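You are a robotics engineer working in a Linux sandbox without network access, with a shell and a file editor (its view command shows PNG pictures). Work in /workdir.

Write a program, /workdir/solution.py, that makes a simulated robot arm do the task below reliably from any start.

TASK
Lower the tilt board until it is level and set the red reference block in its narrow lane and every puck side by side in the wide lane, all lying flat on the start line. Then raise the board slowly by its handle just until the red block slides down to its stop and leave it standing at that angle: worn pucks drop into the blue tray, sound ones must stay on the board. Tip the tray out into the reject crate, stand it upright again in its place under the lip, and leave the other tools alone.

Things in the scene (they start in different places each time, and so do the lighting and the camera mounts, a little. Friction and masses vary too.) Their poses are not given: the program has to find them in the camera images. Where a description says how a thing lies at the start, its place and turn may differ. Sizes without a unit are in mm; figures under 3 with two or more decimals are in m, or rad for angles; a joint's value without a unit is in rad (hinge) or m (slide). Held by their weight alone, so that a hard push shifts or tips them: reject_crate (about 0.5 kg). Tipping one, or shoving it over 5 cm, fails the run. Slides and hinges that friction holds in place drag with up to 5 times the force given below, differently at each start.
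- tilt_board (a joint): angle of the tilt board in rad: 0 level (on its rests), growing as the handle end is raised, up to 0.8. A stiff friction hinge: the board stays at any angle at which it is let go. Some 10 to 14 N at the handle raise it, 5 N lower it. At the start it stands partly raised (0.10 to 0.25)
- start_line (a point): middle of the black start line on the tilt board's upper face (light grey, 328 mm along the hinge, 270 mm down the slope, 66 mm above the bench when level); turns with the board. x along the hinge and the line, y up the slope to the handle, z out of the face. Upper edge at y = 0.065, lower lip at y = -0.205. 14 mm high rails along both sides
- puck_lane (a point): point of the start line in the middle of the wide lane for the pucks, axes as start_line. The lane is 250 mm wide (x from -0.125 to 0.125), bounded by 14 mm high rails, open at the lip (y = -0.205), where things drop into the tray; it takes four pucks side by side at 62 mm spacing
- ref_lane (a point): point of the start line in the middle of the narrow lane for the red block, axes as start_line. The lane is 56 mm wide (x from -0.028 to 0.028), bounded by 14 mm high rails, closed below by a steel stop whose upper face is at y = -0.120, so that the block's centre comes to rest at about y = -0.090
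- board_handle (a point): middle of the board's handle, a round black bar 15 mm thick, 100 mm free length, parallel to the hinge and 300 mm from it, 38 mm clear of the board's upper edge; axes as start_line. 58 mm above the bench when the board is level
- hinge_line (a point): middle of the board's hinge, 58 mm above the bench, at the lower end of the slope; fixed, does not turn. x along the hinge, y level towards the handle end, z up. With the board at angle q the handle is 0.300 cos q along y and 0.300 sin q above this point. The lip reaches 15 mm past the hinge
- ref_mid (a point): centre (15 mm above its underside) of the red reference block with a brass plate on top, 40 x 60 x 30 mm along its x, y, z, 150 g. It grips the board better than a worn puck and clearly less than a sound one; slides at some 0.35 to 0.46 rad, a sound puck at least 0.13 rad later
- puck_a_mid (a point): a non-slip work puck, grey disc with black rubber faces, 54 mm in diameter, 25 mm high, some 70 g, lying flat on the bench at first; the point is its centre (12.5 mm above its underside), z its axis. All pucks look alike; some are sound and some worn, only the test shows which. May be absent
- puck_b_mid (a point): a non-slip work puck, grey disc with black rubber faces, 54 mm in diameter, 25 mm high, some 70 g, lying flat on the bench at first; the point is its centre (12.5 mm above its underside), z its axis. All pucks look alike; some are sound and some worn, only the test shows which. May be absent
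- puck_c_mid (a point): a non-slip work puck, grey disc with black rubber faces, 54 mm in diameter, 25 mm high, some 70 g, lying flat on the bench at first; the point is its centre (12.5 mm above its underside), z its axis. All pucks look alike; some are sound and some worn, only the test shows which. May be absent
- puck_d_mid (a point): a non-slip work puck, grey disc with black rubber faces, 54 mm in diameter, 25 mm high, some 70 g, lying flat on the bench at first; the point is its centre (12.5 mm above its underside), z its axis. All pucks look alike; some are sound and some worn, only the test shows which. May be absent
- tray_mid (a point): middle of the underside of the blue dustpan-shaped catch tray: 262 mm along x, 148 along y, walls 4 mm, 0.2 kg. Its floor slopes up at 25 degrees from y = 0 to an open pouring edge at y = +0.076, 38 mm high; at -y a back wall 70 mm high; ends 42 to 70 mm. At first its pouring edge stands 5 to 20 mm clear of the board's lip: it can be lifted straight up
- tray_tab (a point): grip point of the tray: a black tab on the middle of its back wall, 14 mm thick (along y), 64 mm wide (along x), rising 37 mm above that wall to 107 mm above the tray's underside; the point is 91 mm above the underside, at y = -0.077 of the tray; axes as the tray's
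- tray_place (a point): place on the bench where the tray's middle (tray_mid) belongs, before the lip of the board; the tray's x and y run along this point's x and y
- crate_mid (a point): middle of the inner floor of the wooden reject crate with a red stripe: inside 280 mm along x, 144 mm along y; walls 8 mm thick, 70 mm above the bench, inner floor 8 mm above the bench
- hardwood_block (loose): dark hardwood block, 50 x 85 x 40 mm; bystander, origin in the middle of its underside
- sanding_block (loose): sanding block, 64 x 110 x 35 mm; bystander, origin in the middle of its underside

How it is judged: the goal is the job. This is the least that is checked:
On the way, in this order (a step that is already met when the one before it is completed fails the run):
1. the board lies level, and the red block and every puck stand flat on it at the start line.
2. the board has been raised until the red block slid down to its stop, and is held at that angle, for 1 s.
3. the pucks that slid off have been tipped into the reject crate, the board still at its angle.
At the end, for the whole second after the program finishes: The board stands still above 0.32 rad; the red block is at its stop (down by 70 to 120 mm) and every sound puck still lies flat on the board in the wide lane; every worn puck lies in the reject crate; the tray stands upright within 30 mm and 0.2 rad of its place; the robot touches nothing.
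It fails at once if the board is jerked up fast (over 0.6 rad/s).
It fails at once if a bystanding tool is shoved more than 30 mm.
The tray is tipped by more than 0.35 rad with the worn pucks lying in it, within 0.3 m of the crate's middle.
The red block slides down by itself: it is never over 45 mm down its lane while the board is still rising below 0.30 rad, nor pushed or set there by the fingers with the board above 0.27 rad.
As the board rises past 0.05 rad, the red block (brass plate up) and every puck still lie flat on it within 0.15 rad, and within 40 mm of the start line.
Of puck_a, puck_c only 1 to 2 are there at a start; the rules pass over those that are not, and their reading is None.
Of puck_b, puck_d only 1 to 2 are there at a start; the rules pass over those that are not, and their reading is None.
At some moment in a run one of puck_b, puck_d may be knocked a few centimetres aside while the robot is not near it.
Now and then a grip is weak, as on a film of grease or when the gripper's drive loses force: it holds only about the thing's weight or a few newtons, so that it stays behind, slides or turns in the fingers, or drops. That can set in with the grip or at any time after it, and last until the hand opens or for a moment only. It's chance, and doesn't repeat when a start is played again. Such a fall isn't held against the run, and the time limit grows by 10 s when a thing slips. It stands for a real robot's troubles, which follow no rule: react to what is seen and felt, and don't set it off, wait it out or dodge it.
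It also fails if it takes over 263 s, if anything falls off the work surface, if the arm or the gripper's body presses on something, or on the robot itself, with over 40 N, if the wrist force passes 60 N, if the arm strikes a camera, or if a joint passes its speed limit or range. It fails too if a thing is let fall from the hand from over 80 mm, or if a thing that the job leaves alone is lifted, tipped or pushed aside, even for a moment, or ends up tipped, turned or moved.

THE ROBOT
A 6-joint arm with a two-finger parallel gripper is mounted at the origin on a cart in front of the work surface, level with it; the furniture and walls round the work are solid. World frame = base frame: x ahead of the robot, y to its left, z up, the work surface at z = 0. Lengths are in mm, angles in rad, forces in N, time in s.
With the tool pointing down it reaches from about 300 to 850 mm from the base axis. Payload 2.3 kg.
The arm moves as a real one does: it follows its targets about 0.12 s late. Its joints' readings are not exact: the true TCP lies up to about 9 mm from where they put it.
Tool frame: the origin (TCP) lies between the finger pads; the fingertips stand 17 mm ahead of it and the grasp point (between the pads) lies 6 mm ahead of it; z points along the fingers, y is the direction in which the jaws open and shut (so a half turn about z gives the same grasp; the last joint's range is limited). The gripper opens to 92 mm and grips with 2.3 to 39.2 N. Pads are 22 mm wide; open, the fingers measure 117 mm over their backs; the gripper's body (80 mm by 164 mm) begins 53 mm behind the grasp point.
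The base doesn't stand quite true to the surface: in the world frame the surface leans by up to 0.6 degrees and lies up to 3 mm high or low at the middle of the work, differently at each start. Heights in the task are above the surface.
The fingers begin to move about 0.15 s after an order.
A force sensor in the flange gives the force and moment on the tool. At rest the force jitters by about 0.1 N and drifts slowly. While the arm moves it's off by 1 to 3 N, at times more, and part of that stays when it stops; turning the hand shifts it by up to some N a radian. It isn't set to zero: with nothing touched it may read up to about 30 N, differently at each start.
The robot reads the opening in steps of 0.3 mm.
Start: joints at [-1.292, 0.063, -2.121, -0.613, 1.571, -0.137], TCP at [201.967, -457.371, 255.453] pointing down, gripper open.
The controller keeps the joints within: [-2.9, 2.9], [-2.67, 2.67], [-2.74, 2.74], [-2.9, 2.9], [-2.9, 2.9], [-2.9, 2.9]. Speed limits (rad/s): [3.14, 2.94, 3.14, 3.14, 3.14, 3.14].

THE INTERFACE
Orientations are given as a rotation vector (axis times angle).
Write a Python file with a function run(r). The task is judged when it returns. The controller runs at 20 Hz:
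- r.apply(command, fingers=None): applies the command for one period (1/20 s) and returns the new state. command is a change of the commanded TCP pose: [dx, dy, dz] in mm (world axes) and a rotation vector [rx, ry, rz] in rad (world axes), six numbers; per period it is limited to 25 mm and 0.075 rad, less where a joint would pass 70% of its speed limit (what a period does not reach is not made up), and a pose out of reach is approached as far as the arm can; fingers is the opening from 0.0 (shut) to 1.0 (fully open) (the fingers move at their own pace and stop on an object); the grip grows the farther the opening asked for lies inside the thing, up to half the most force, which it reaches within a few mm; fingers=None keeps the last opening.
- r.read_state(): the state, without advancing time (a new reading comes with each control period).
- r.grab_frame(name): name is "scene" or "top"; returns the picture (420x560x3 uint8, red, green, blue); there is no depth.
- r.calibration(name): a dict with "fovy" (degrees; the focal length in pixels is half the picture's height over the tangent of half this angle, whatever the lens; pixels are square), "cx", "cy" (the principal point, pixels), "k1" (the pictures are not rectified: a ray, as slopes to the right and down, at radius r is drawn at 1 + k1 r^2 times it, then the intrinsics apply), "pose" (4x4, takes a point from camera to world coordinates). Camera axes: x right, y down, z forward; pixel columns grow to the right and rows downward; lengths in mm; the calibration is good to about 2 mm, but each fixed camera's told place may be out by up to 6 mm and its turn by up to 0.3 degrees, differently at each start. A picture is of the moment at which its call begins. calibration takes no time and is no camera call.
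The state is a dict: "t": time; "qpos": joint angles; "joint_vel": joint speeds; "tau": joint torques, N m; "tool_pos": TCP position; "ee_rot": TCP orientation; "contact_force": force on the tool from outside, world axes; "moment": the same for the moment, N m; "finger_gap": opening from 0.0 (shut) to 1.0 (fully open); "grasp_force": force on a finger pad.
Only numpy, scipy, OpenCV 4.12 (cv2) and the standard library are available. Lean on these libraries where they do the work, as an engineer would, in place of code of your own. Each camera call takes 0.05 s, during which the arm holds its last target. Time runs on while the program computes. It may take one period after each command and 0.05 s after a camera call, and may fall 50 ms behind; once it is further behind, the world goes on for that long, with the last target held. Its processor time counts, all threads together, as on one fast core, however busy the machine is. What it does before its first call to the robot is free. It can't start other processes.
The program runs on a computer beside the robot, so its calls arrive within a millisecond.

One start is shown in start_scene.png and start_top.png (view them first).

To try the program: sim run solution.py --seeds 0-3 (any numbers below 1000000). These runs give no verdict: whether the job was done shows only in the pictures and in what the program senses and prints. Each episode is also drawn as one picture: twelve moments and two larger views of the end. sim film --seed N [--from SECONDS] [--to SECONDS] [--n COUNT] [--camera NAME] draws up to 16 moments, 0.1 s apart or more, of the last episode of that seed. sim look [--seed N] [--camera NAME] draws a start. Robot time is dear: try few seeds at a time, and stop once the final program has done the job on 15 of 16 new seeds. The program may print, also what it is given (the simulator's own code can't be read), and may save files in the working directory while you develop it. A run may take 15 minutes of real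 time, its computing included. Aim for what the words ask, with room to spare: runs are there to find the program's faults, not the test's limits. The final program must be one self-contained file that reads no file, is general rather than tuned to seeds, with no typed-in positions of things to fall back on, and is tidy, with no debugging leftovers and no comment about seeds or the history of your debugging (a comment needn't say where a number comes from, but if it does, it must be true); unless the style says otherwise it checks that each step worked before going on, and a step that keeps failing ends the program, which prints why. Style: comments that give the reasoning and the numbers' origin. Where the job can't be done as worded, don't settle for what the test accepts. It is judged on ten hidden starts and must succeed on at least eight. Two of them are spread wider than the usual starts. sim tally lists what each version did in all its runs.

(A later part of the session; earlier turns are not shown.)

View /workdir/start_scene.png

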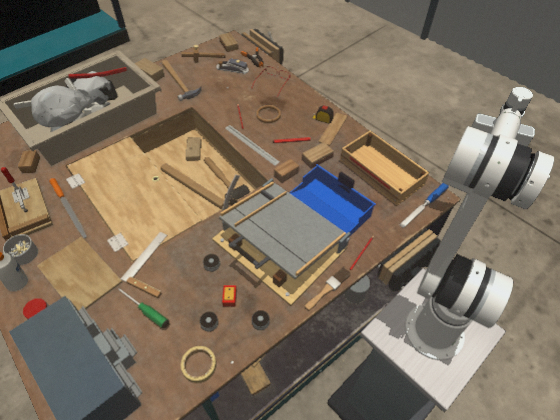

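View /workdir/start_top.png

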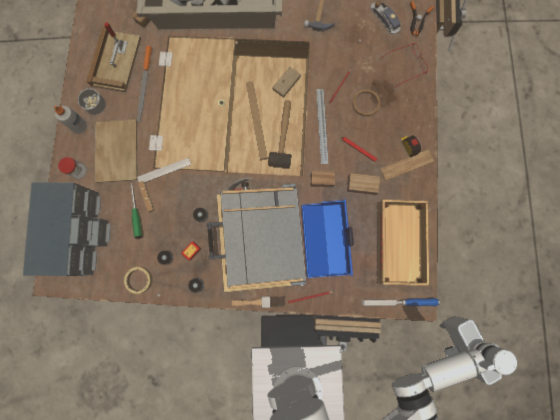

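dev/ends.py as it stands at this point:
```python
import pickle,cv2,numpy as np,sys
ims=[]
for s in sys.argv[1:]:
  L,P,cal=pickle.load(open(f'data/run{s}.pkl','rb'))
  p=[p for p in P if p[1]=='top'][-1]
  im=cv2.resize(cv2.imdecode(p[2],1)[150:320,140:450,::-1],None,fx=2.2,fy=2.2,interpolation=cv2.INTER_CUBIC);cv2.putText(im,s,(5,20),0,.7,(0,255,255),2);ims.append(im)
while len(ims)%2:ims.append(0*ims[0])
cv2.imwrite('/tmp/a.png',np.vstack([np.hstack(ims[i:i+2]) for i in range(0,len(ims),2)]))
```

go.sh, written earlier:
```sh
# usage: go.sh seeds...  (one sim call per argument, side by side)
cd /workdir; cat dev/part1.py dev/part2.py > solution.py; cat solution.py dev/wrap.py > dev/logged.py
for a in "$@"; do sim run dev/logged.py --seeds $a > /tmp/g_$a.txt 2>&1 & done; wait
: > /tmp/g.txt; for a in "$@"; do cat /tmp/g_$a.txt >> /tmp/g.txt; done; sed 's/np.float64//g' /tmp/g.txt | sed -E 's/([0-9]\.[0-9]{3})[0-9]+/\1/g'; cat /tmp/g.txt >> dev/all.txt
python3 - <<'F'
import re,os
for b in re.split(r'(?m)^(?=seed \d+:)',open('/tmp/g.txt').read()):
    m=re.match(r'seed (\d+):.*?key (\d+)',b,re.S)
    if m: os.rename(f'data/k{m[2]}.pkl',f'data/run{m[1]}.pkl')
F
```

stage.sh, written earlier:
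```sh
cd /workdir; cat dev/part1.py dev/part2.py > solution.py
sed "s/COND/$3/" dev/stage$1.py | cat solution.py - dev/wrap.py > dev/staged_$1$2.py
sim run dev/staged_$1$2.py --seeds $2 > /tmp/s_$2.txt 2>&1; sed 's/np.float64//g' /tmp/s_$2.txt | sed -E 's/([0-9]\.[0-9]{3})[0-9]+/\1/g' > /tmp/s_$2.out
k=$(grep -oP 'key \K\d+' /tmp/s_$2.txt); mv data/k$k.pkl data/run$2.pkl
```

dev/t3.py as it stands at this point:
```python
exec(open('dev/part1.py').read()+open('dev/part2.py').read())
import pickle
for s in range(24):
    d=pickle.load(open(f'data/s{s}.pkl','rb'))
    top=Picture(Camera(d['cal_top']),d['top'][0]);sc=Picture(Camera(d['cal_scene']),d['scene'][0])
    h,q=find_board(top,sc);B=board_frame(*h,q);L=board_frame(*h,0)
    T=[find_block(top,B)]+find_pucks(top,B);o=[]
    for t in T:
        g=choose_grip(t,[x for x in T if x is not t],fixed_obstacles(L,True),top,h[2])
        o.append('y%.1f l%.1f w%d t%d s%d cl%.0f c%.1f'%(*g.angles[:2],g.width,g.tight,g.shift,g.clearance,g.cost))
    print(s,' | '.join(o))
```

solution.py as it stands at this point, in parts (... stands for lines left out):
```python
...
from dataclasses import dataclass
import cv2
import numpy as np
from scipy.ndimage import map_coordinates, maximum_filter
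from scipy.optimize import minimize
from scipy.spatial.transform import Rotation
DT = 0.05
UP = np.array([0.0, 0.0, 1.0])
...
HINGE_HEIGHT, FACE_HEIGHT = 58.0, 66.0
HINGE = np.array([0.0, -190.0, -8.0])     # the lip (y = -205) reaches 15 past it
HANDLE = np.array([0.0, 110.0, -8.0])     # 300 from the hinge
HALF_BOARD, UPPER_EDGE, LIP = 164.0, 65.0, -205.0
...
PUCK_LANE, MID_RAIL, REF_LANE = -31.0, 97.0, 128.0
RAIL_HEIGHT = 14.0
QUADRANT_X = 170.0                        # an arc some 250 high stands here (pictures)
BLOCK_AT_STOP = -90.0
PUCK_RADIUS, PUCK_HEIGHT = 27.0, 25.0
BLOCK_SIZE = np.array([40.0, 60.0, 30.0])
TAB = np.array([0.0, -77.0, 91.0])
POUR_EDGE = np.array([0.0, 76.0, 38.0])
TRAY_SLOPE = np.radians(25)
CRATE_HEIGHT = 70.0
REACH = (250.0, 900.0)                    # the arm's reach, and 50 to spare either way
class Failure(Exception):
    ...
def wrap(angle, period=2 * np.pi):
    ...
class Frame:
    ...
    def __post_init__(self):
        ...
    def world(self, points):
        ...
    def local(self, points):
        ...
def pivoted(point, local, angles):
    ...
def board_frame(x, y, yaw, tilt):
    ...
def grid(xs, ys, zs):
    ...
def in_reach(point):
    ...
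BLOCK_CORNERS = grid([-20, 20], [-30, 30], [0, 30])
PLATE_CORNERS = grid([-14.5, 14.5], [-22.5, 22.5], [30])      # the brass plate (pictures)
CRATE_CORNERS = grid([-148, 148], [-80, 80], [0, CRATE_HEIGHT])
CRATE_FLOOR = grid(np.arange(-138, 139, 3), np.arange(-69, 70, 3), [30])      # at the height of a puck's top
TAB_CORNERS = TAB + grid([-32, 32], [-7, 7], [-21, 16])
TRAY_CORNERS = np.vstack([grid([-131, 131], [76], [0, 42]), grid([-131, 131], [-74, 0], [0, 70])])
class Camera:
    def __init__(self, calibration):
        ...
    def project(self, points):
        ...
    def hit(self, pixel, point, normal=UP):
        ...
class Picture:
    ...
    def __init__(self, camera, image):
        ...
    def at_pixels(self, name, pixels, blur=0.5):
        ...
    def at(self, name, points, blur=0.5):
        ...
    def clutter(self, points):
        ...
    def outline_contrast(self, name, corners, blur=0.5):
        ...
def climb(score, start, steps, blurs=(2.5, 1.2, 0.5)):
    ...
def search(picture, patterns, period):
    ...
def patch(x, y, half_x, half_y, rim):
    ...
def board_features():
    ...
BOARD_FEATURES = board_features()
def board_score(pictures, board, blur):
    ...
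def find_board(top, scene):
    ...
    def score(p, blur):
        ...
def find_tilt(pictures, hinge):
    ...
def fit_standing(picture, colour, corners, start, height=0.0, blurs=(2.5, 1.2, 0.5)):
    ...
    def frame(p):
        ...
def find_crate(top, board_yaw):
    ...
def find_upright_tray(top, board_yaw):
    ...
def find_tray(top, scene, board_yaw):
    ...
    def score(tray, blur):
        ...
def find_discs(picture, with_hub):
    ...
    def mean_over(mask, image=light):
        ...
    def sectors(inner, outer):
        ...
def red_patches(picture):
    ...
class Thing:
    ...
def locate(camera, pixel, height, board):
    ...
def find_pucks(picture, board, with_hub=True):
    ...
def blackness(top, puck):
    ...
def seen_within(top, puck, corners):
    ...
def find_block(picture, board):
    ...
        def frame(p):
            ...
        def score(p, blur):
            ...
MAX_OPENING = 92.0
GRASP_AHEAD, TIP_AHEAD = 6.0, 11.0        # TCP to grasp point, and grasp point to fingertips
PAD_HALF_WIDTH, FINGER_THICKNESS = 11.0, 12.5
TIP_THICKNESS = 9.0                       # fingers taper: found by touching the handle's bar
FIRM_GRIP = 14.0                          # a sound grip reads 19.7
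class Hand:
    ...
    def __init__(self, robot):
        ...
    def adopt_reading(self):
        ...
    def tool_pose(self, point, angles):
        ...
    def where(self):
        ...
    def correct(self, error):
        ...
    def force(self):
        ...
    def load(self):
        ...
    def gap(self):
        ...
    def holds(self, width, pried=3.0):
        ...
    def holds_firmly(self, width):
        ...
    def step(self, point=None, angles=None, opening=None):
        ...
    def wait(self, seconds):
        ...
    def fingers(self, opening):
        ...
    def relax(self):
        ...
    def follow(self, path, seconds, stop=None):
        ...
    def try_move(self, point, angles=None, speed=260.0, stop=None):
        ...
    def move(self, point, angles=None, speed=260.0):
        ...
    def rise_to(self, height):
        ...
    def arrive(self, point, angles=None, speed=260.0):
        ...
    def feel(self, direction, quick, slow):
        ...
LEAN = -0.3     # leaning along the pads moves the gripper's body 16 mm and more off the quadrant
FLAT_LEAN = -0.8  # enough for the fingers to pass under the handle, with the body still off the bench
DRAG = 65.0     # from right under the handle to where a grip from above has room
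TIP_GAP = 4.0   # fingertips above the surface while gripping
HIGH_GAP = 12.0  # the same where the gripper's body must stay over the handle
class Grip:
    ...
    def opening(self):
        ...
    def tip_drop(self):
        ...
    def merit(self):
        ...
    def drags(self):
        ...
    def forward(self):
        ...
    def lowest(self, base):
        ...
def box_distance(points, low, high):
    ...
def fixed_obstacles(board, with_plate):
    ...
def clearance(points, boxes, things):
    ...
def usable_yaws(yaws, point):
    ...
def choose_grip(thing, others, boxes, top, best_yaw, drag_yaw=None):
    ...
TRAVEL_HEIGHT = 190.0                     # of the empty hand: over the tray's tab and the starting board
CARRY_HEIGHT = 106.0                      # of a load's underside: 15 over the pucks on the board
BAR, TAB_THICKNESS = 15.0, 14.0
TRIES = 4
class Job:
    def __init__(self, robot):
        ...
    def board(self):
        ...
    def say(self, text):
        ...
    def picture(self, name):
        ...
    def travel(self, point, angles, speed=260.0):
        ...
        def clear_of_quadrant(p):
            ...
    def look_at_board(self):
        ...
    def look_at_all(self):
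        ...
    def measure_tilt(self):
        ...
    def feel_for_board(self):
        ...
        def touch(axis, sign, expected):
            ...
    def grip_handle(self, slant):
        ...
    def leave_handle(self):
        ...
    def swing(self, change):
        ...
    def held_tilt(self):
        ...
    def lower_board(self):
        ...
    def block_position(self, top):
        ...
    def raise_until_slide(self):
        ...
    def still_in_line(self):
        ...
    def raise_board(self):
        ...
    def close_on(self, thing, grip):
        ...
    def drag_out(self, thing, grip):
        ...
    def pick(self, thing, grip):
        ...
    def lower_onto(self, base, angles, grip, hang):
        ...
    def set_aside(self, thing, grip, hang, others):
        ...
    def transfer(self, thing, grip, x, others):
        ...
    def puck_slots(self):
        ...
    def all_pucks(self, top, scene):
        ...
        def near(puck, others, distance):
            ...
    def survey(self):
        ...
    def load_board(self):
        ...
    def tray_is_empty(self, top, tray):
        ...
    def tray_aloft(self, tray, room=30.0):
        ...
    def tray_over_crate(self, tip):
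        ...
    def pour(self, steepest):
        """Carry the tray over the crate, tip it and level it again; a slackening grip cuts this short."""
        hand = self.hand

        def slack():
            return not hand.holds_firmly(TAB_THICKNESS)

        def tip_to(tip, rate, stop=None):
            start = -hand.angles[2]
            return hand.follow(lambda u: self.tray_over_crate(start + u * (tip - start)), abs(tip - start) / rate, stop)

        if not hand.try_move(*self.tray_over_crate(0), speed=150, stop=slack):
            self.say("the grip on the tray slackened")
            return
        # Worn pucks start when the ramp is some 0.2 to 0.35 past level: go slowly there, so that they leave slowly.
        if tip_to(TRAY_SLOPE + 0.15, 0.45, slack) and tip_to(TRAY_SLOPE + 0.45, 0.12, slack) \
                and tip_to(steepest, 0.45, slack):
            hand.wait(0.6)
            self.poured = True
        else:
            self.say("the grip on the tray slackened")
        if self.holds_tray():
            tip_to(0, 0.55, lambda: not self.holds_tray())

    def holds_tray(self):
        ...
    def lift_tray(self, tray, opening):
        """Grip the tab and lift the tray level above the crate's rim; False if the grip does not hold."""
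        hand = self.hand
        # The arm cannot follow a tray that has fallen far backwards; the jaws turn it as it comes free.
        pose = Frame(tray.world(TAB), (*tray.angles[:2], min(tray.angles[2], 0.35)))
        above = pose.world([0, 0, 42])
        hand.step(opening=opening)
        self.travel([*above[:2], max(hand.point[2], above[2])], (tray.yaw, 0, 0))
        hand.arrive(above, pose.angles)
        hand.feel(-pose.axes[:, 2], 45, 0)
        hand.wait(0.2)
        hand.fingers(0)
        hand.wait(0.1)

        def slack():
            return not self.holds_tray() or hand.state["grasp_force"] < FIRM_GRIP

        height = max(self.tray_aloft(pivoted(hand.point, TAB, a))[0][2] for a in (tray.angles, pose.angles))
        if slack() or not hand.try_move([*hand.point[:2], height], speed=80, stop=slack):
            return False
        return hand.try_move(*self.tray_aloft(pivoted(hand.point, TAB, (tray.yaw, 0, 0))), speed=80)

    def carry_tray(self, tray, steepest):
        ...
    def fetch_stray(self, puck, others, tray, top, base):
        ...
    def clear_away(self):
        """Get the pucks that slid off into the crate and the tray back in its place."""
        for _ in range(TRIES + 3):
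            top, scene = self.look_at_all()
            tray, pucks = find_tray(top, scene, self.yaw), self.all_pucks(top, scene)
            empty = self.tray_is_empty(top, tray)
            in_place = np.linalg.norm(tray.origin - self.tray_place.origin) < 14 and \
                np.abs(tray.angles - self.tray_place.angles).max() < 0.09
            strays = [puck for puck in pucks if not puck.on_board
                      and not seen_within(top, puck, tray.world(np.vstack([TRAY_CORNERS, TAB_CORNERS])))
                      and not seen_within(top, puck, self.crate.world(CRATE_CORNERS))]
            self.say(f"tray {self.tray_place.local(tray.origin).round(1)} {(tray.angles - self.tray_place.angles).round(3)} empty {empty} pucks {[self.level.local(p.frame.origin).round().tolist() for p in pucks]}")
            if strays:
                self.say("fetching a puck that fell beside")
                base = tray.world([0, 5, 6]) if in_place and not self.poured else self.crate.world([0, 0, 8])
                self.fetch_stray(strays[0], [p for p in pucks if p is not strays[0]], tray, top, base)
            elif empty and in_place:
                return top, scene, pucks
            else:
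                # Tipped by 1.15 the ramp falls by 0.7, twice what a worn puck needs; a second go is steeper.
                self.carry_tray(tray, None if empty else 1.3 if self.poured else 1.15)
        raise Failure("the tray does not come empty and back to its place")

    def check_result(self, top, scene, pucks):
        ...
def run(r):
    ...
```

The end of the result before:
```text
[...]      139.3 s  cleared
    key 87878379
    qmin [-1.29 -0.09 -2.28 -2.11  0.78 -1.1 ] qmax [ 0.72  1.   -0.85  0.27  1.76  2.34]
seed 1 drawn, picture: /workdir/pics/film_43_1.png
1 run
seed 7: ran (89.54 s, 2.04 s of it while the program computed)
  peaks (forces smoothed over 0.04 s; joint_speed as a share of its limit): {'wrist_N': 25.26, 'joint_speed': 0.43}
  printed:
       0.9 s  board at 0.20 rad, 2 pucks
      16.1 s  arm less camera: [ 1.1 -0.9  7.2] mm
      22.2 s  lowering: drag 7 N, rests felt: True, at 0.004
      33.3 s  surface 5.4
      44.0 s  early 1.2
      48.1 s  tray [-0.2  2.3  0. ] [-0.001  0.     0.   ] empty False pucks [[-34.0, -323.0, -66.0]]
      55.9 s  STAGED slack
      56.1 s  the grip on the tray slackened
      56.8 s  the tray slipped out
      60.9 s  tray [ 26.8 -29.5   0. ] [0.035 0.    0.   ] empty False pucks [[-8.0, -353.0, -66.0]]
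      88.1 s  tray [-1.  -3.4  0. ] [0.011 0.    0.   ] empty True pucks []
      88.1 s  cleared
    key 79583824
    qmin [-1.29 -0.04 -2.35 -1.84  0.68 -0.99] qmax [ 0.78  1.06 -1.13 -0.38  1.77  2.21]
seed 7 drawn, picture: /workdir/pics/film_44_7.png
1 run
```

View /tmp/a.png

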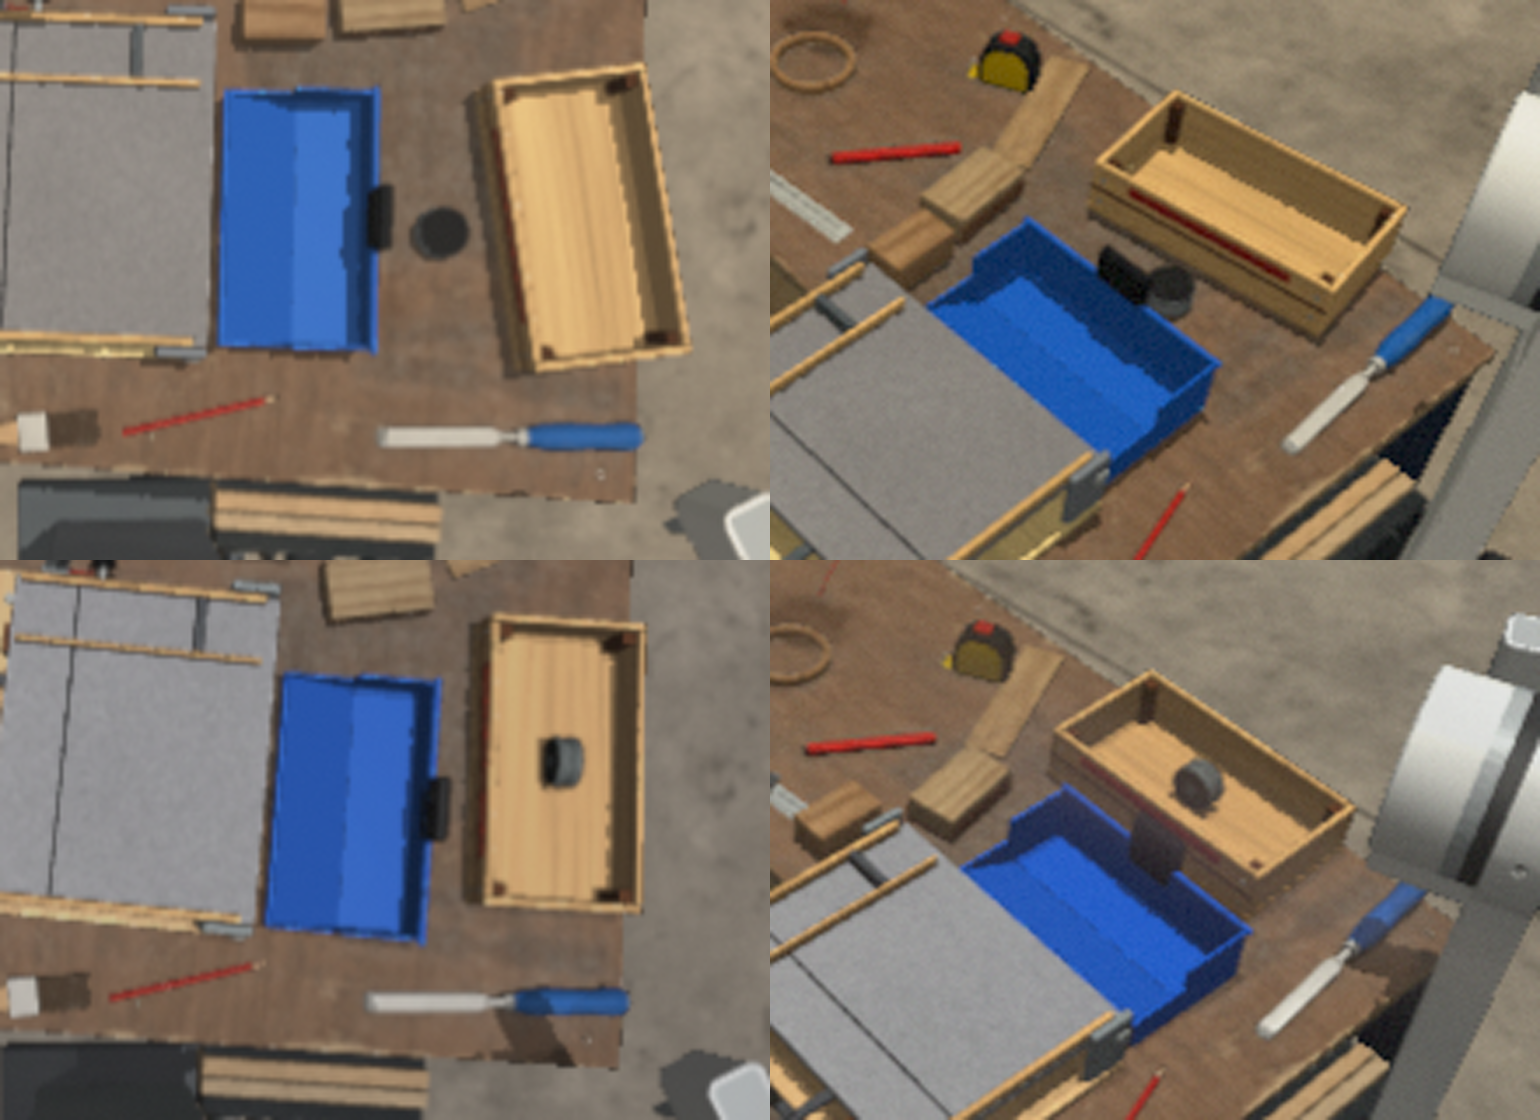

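```bash
cd /workdir; python3 - <<'E'
import pickle,numpy as np
from scipy.spatial.transform import Rotation as R
for sd in (7,23,21,18):
  L,P,cal=pickle.load(open(f'/workdir/data/run{sd}.pkl','rb'))
  rows=[]
  for s in L:
    M=R.from_rotvec(s['ee_rot']);roll=(M*R.from_euler('x',np.pi)).as_euler('ZYX')[2]
    if roll<-.3 and s['tool_pos'][1]<-250: rows.append((s['t'],-roll,M.inv().apply(s['moment'])[0],s['contact_force'][2]))
  rows=np.array(rows);k=rows[:,1].argmax();up=rows[:k];dn=rows[k:][::-1]
  print(sd,up[0,0].round(1),' '.join('%.2f:%.0f'%(a[1],1000*(a[2]-np.interp(a[1],dn[:,1],dn[:,2]))) for a in up[::3]))
E
sim film --seed 7 --from 70.5 --to 74.3 --n 16 --camera top
```

```text
7 70.5 0.31:1 0.40:71 0.49:99 0.55:71 0.58:27 0.59:3 0.60:-4 0.61:-12 0.62:-4 0.64:-2 0.66:-13 0.69:-17 0.71:3 0.74:2 0.77:5 0.79:-7 0.82:10 0.84:-15 0.86:3 0.87:-11 0.88:-10 0.89:-6 0.91:-47 0.99:-32 1.08:-9 1.13:18 1.15:12 1.15:-26
23 118.6 0.31:-52 0.40:94 0.49:97 0.55:31 0.58:93 0.59:16 0.60:-35 0.61:-9 0.62:-20 0.64:-14 0.66:-6 0.69:-9 0.71:-36 0.74:-38 0.77:-20 0.79:-4 0.82:-20 0.84:-18 0.86:-3 0.87:2 0.88:21 0.89:-5 0.90:-28 0.96:-25 1.04:-51 1.14:-7 1.22:-26 1.28:-6 1.30:-60 1.30:-48 1.30:6
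21 121.1 0.31:-17 0.40:103 0.49:68 0.55:63 0.58:37 0.59:19 0.59:6 0.60:12 0.62:-5 0.64:-5 0.66:20 0.69:5 0.71:-8 0.74:4 0.77:15 0.79:-2 0.82:14 0.84:2 0.86:10 0.87:-4 0.88:3 0.89:4 0.91:-46 0.99:-10 1.08:45 1.13:18 1.15:7 1.15:-23
18 141.7 0.31:-19 0.40:122 0.49:127 0.55:89 0.58:42 0.59:48 0.60:-32 0.61:-28 0.62:-14 0.64:14 0.66:14 0.69:-3 0.71:-5 0.74:2 0.77:-9 0.79:-12 0.82:-19 0.84:-13 0.86:-24 0.87:-28 0.88:-22 0.89:-4 0.91:-63 0.99:-46 1.08:-12 1.13:13 1.15:14 1.15:-22
picture: /workdir/pics/part_3_7.png
```

```bash
cd /workdir; python3 - <<'E'
s=open('dev/part2.py').read()
s=s.replace('''        # Worn pucks start when the ramp is some 0.2 to 0.35 past level: go slowly there, so that they leave slowly.
        if tip_to(TRAY_SLOPE + 0.15, 0.45, slack) and tip_to(TRAY_SLOPE + 0.45, 0.12, slack) \\
''','''        # The wrist's moment showed pucks leaving with the ramp 0.15 past level: go slowly there,
        # so that they do not fly.
        if tip_to(TRAY_SLOPE, 0.3, slack) and tip_to(TRAY_SLOPE + 0.27, 0.09, slack) \\
''').replace('''                # Tipped by 1.15 the ramp falls by 0.7, twice what a worn puck needs; a second go is steeper.
                self.carry_tray(tray, None if empty else 1.3 if self.poured else 1.15)''','''                # Tipped by 0.95 the ramp falls more steeply than the board did; a second go is steeper still.
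                self.carry_tray(tray, None if empty else 1.25 if self.poured else 0.95)''')
s=s.replace("min(tray.angles[2], 0.35)","min(tray.angles[2], 0.65)")
s=s.replace('''            empty = self.tray_is_empty''','''            crate, quality = fit_standing(top, "wood", CRATE_CORNERS, (*self.crate.origin[:2], self.crate.yaw))
            if quality > 0.4:             # a falling tray may have shifted it; one lying on it spoils the fit
                self.crate = crate
            empty = self.tray_is_empty''')
open('dev/part2.py','w').write(s)
E
bash dev/stage.sh B 1 "job.crate.local(h.point)[1]<20" & bash dev/go.sh 20 100 101 | grep -v -e surface -e early -e moving; wait; cat /tmp/s_1.out; python3 dev/ends.py 1 20 100 101
```

View /tmp/a.png

```text
seed 20: ran (169.32 s, 5.53 s of it while the program computed)
  peaks (forces smoothed over 0.04 s; joint_speed as a share of its limit): {'wrist_N': 23.83, 'joint_speed': 0.46}
  printed:
       0.7 s  board at 0.14 rad, 4 pucks
      15.9 s  arm less camera: [4.8 5.9 9.1] mm
      21.5 s  lowering: drag 6 N, rests felt: True, at -0.021
      25.9 s  seen [-140.6  188.9] [ 43.6 163.1] [-11.3 282.3] [-61.6 193.9] [-102.   290.3] yaw 0.114
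      43.1 s  seen [129.9  -0.6] [ 43.6 163.1] [-11.3 282.2] [-61.6 193.9] [-102.1  290.3] yaw 0.011
      58.8 s  seen [129.9  -0.6] [ 43.6 163.1] [-0.1 -0.6] [-61.6 193.9] [-102.   290.3] yaw 0.011
      74.6 s  seen [129.9  -0.6] [ 43.6 163.2] [-0.2 -0.6] [-61.6 193.9] [-122.3   -1.3] yaw 0.010
      82.0 s  poor grip: 54 mm, 7 N
      86.1 s  seen [129.8  -0.6] [ 43.6 163.1] [-0.1 -0.6] [-63.2 191.7] [-122.3   -1.3] yaw 0.009
     101.8 s  seen [129.9  -0.6] [ 43.5 163.1] [-0.1 -0.7] [-63.2  -0.5] [-122.3   -1.3] yaw 0.011
     118.2 s  seen [129.8  -0.6] [61.7 -1.7] [-0.1 -0.6] [-63.2  -0.5] [-122.3   -1.4] yaw 0.010
     131.3 s  block at its stop, board at 0.380 rad, pull 10 N
     139.2 s  tray [ -1.3 -13.4   0. ] [0.055 0.    0.   ] empty False pucks [[60.0, -17.0, 70.0], [2.0, -351.0, -66.0], [-64.0, -17.0, 70.0], [-117.0, -350.0, -66.0]]
     167.6 s  tray [-0.7 -5.4  0. ] [0.013 0.    0.   ] empty True pucks [[60.0, -17.0, 70.0], [-64.0, -17.0, 70.0], [-107.0, -516.0, -66.0]]
     167.6 s  hidden 5481
     167.6 s  done: board at 0.37 rad, 2 sound on it, 2 worn in the crate
    key 84622381
    qmin [-1.29 -0.31 -2.44 -1.86  0.81 -0.83] qmax [ 0.7   0.98 -1.36 -0.3   1.72  2.1 ]
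seed 20 drawn, picture: /workdir/pics/film_48_20.png
1 run
seed 100: ran (162.41 s, 5.61 s of it while the program computed)
  peaks (forces smoothed over 0.04 s; joint_speed as a share of its limit): {'wrist_N': 30.34, 'joint_speed': 0.5}
  printed:
       0.7 s  board at 0.20 rad, 4 pucks
      16.1 s  arm less camera: [5.8 8.7 6.7] mm
      22.2 s  lowering: drag 7 N, rests felt: True, at -0.008
      26.6 s  seen [-35.3 176.2] [ 90.6 161.5] [ 71.7 288.5] [-32.7 374.9] [-160.9  285.2] yaw 1.408
      45.2 s  seen [126.1  -0.5] [ 90.7 161.5] [ 71.7 288.5] [-32.7 374.9] [-160.9  285.2] yaw -0.062
      60.3 s  seen [126.1  -0.5] [ 90.7 161.5] [60.3 -0.5] [-32.7 374.9] [-160.9  285.2] yaw -0.060
      76.1 s  seen [126.1  -0.5] [ 90.7 161.4] [60.2 -0.4] [-62.1  -0.6] [-160.9  285.3] yaw -0.061
      91.1 s  seen [126.1  -0.5] [ 90.7 161.5] [60.2 -0.4] [-62.1  -0.7] [-122.9   -0.4] yaw -0.063
     106.5 s  seen [126.   -0.5] [60.2 -0.4] [ 1.1 -0.3] [-62.   -0.6] [-122.9   -0.4] yaw -0.066
     124.3 s  block at its stop, board at 0.470 rad, pull 11 N
     131.7 s  tray [ 0.3 -4.   0. ] [-0.019  0.     0.   ] empty False pucks [[59.0, -336.0, -66.0], [2.0, -25.0, 85.0], [-60.0, -338.0, -66.0], [-123.0, -25.0, 85.0]]
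     160.3 s  tray [-0.2 -4.8  0. ] [0.012 0.    0.   ] empty True pucks [[2.0, -25.0, 85.0], [-123.0, -25.0, 85.0], [-22.0, -497.0, -66.0], [-141.0, -466.0, -66.0]]
     160.3 s  hidden 4662
     160.3 s  done: board at 0.47 rad, 2 sound on it, 2 worn in the crate
    key 93185090
    qmin [-1.29 -0.28 -2.49 -1.8   0.94 -1.02] qmax [ 0.7   0.98 -1.37 -0.46  1.77  2.13]
seed 100 drawn, picture: /workdir/pics/film_46_100.png
1 run
seed 101: ran (162.32 s, 5.58 s of it while the program computed)
  peaks (forces smoothed over 0.04 s; joint_speed as a share of its limit): {'wrist_N': 31.03, 'joint_speed': 0.46}
  printed:
       0.8 s  board at 0.10 rad, 4 pucks
      16.5 s  arm less camera: [2.9 0.5 6.5] mm
      21.6 s  lowering: drag 6 N, rests felt: True, at -0.015
      26.0 s  seen [-47.3 209.4] [ 45.8 175.8] [ 29.4 305.6] [-27.2 367.8] [-81.6 306.5] yaw -0.991
      43.6 s  seen [125.3  -1. ] [ 45.8 175.8] [ 29.4 305.6] [-61.9 355.2] [-82.5 305.5] yaw -0.015
      59.5 s  seen [125.3  -1. ] [ 45.8 175.8] [-0.9 -0.7] [-61.9 355.2] [-82.6 305.5] yaw -0.015
      76.2 s  seen [125.3  -0.9] [ 45.8 175.8] [-0.9 -0.7] [-57.9  -0.6] [-83.9 302.6] yaw -0.015
      92.3 s  seen [125.3  -1. ] [ 45.8 175.8] [-1.  -0.7] [-57.9  -0.5] [-123.    -0.7] yaw -0.015
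     108.4 s  seen [125.3  -0.9] [61.9 -0.6] [-0.9 -0.7] [-57.9  -0.5] [-123.    -0.7] yaw -0.014
     125.1 s  block at its stop, board at 0.445 rad, pull 11 N
     132.4 s  tray [-0.4 -3.1  0. ] [0.016 0.    0.   ] empty False pucks [[62.0, -23.0, 81.0], [0.0, -337.0, -66.0], [-58.0, -331.0, -66.0], [-123.0, -23.0, 81.0]]
     160.5 s  tray [-0.2 -3.7  0. ] [0.009 0.    0.   ] empty True pucks [[61.0, -23.0, 80.0], [-123.0, -23.0, 81.0], [-35.0, -478.0, -66.0], [-88.0, -467.0, -66.0]]
     160.5 s  hidden 4563
     160.5 s  done: board at 0.44 rad, 2 sound on it, 2 worn in the crate
    key 92862268
    qmin [-1.29 -0.25 -2.49 -1.69  0.87 -1.29] qmax [ 0.65  0.96 -1.33 -0.48  1.67  1.48]
seed 101 drawn, picture: /workdir/pics/film_47_101.png
1 run
seed 1: ran (87.85 s, 6.0 s of it while the program computed)
  peaks (forces smoothed over 0.04 s; joint_speed as a share of its limit): {'wrist_N': 25.01, 'joint_speed': 0.62}
  printed:
       0.8 s  board at 0.10 rad, 2 pucks
      17.7 s  arm less camera: [ 7.8 -6.7  6. ] mm
      22.5 s  lowering: drag 6 N, rests felt: True, at 0.003
      33.9 s  surface 2.2
      43.8 s  early 6.4
      48.1 s  tray [-0.3 -1.4  0. ] [-0.008  0.     0.   ] empty False pucks [[-45.0, -333.0, -66.0]]
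      56.4 s  STAGED slack
      56.6 s  the grip on the tray slackened
      57.3 s  the tray slipped out
      65.7 s  tray [  -3.  -179.6   50.9] [0.152 0.077 0.867] empty False pucks [[-59.0, -525.0, -66.0]]
      74.5 s  the grip on the tray slackened
    Stopped the tray is not to be seen
    key 87878379
    qmin [-1.29 -0.09 -2.28 -1.28  1.55 -1.06] qmax [ 0.72  1.13 -0.62  0.55  1.86  2.34]
seed 1 drawn, picture: /workdir/pics/film_45_1.png
1 run
```

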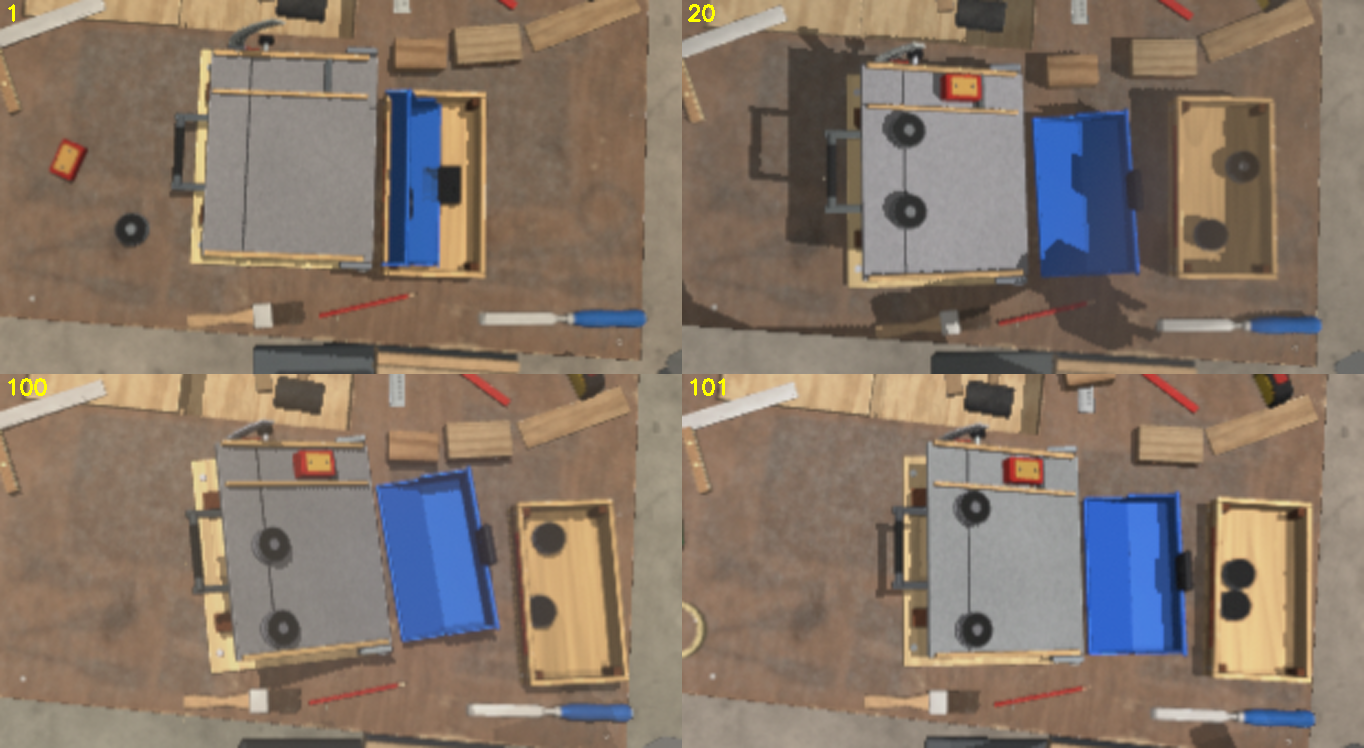

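```bash
cd /workdir; python3 - <<'E'
import pickle,numpy as np
from scipy.spatial.transform import Rotation as R
np.set_printoptions(precision=2,suppress=True,linewidth=200)
L,P,cal=pickle.load(open(f'/workdir/data/run1.pkl','rb'))
for i,s in enumerate(L):
    if 68.5<s['t']<76 and i%3==0: print(round(s['t'],2),s['tool_pos'].round(),(R.from_rotvec(s['ee_rot'])*R.from_euler('x',np.pi)).as_euler('ZYX'),s['contact_force'].round(1),round(s['finger_gap']*92,1),round(s['grasp_force'],1))
E
sim film --seed 1 --from 69 --to 76 --n 12 --camera scene
```

```text
68.63 [ 532. -482.  201.] [0.09 0.03 0.25] [ 3.5 -4.1 -2.5] 70.1 0.0
68.78 [ 532. -483.  164.] [0.09 0.04 0.39] [ 2.7 -5.7 -2.6] 70.1 0.0
68.93 [ 532. -484.  129.] [0.09 0.06 0.52] [ 3.5 -5.6 -4.5] 70.1 0.0
69.08 [ 532. -485.  104.] [0.09 0.07 0.61] [ 3.6 -6.2 -4.4] 70.1 0.0
69.23 [ 533. -486.   94.] [0.09 0.08 0.65] [ 3.3 -5.6 -1.6] 70.1 1.2
69.38 [ 532. -485.   96.] [0.09 0.08 0.65] [ 2.5 -6.8 -3.9] 70.1 0.0
69.53 [ 532. -485.   98.] [0.09 0.07 0.65] [ 3.2 -6.2 -4.3] 70.1 0.0
69.68 [ 532. -484.   95.] [0.09 0.07 0.65] [ 3.6 -7.5 -1. ] 70.1 1.6
69.83 [ 530. -481.   90.] [0.09 0.08 0.65] [ 3.  -6.8 -3.2] 70.1 1.0
69.98 [ 530. -478.   87.] [0.09 0.08 0.65] [ 3.8 -6.5 -1.7] 70.1 0.8
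70.13 [ 530. -475.   83.] [0.09 0.08 0.65] [ 4.3 -7.4 -2.8] 70.1 0.7
70.28 [ 529. -472.   79.] [0.09 0.08 0.65] [ 3.5 -6.1 -3.2] 70.1 0.2
70.43 [ 529. -470.   76.] [0.09 0.08 0.65] [ 3.2 -6.8 -3.4] 70.1 0.6
70.58 [ 528. -467.   72.] [0.09 0.08 0.65] [ 3.8 -6.  -3.9] 70.1 0.1
70.73 [ 528. -464.   69.] [0.09 0.08 0.65] [ 3.4 -6.3 -4.6] 70.1 0.1
70.88 [ 527. -462.   65.] [0.09 0.08 0.65] [ 3.6 -5.8 -4.6] 70.1 0.0
71.03 [ 527. -459.   62.] [0.09 0.08 0.65] [ 3.7 -6.1 -4. ] 70.1 0.0
71.18 [ 526. -458.   60.] [0.09 0.08 0.65] [ 3.2 -6.7 -4.3] 70.1 0.0
71.33 [ 527. -458.   60.] [0.09 0.08 0.65] [ 3.2 -6.4 -4.4] 70.1 0.0
71.48 [ 527. -458.   60.] [0.09 0.08 0.65] [ 3.2 -6.5 -4.4] 55.7 0.0
71.63 [ 527. -458.   61.] [0.09 0.07 0.65] [ 2.2  0.8 13.2] 36.5 6.0
71.78 [ 528. -458.   62.] [0.09 0.07 0.65] [ 4.8 -4.2 -2. ] 26.2 16.2
71.93 [ 528. -458.   62.] [0.09 0.07 0.65] [ 3.9 -4.1  2.6] 26.2 16.6
72.08 [ 528. -458.   62.] [0.09 0.07 0.65] [ 3.9 -4.   2.9] 26.2 16.6
72.23 [ 527. -458.   63.] [0.09 0.07 0.65] [ 3.7 -6.8 -9.3] 26.2 15.9
72.38 [ 526. -456.   67.] [0.09 0.08 0.65] [  3.4  -5.5 -13.3] 26.5 19.5
72.53 [ 527. -458.   82.] [0.09 0.08 0.65] [  3.2  -5.9 -11.7] 26.5 19.2
72.68 [ 527. -458.   99.] [0.09 0.08 0.65] [  3.6  -6.4 -12.7] 26.5 19.2
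72.83 [ 527. -458.  116.] [0.09 0.08 0.65] [  3.2  -5.6 -11.7] 26.5 19.2
72.98 [ 527. -458.  135.] [0.09 0.08 0.65] [  3.4  -6.5 -11.7] 26.5 19.1
73.13 [ 527. -458.  153.] [0.09 0.08 0.65] [  2.3  -5.6 -11.7] 26.5 19.0
73.28 [ 527. -458.  169.] [0.09 0.08 0.65] [  4.   -6.5 -12.4] 26.5 19.0
73.43 [ 527. -458.  181.] [0.09 0.08 0.65] [  3.2  -5.8 -11.6] 26.5 19.0
73.58 [ 527. -458.  189.] [0.09 0.08 0.65] [  3.2  -5.6 -11.7] 26.5 18.9
73.73 [ 527. -458.  192.] [0.09 0.07 0.65] [  3.4  -5.9 -12.4] 26.5 18.8
73.88 [ 527. -462.  192.] [0.09 0.07 0.6 ] [  3.5  -6.4 -11.2] 26.5 18.9
74.03 [ 526. -460.  194.] [0.09 0.06 0.47] [  2.7  -5.5 -11.9] 26.5 18.5
74.18 [ 525. -458.  200.] [0.09 0.03 0.3 ] [  2.6  -5.8 -11. ] 26.5 17.9
74.33 [ 524. -455.  202.] [0.09 0.02 0.14] [  3.1  -3.  -12.2] 26.5 17.6
74.48 [ 524. -453.  202.] [0.09 0.01 0.04] [  2.1  -3.8 -12.2] 26.2 17.6
74.63 [ 524. -454.  202.] [0.09 0.   0.01] [  3.1  -3.8 -11.8] 26.2 16.9
74.78 [ 526. -452.  204.] [ 0.08 -0.   -0.  ] [  3.1  -4.8 -11.6] 26.2 17.4
74.93 [ 526. -436.  203.] [ 0.07 -0.    0.  ] [  2.5  -3.8 -10.9] 26.2 17.1
75.08 [ 526. -412.  204.] [ 0.06 -0.    0.  ] [  2.7  -4.8 -11.3] 26.2 17.0
75.23 [ 525. -382.  204.] [ 0.04 -0.    0.  ] [  2.7  -4.1 -10.8] 26.2 16.9
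75.38 [ 525. -348.  204.] [ 0.02 -0.    0.  ] [  2.9  -4.1 -11.8] 26.2 16.8
75.53 [ 525. -315.  204.] [-0.01 -0.    0.  ] [  2.7  -4.9 -10.8] 26.2 16.7
75.68 [ 525. -284.  204.] [-0.03 -0.    0.  ] [  4.   -3.6 -11.9] 25.0 17.0
75.83 [ 524. -260.  204.] [-0.04 -0.    0.  ] [  2.6  -3.9 -10.8] 23.9 17.1
75.98 [ 525. -244.  204.] [-0.06 -0.    0.  ] [  2.3  -3.3 -11.7] 23.9 17.1
picture: /workdir/pics/part_4_1.png
```

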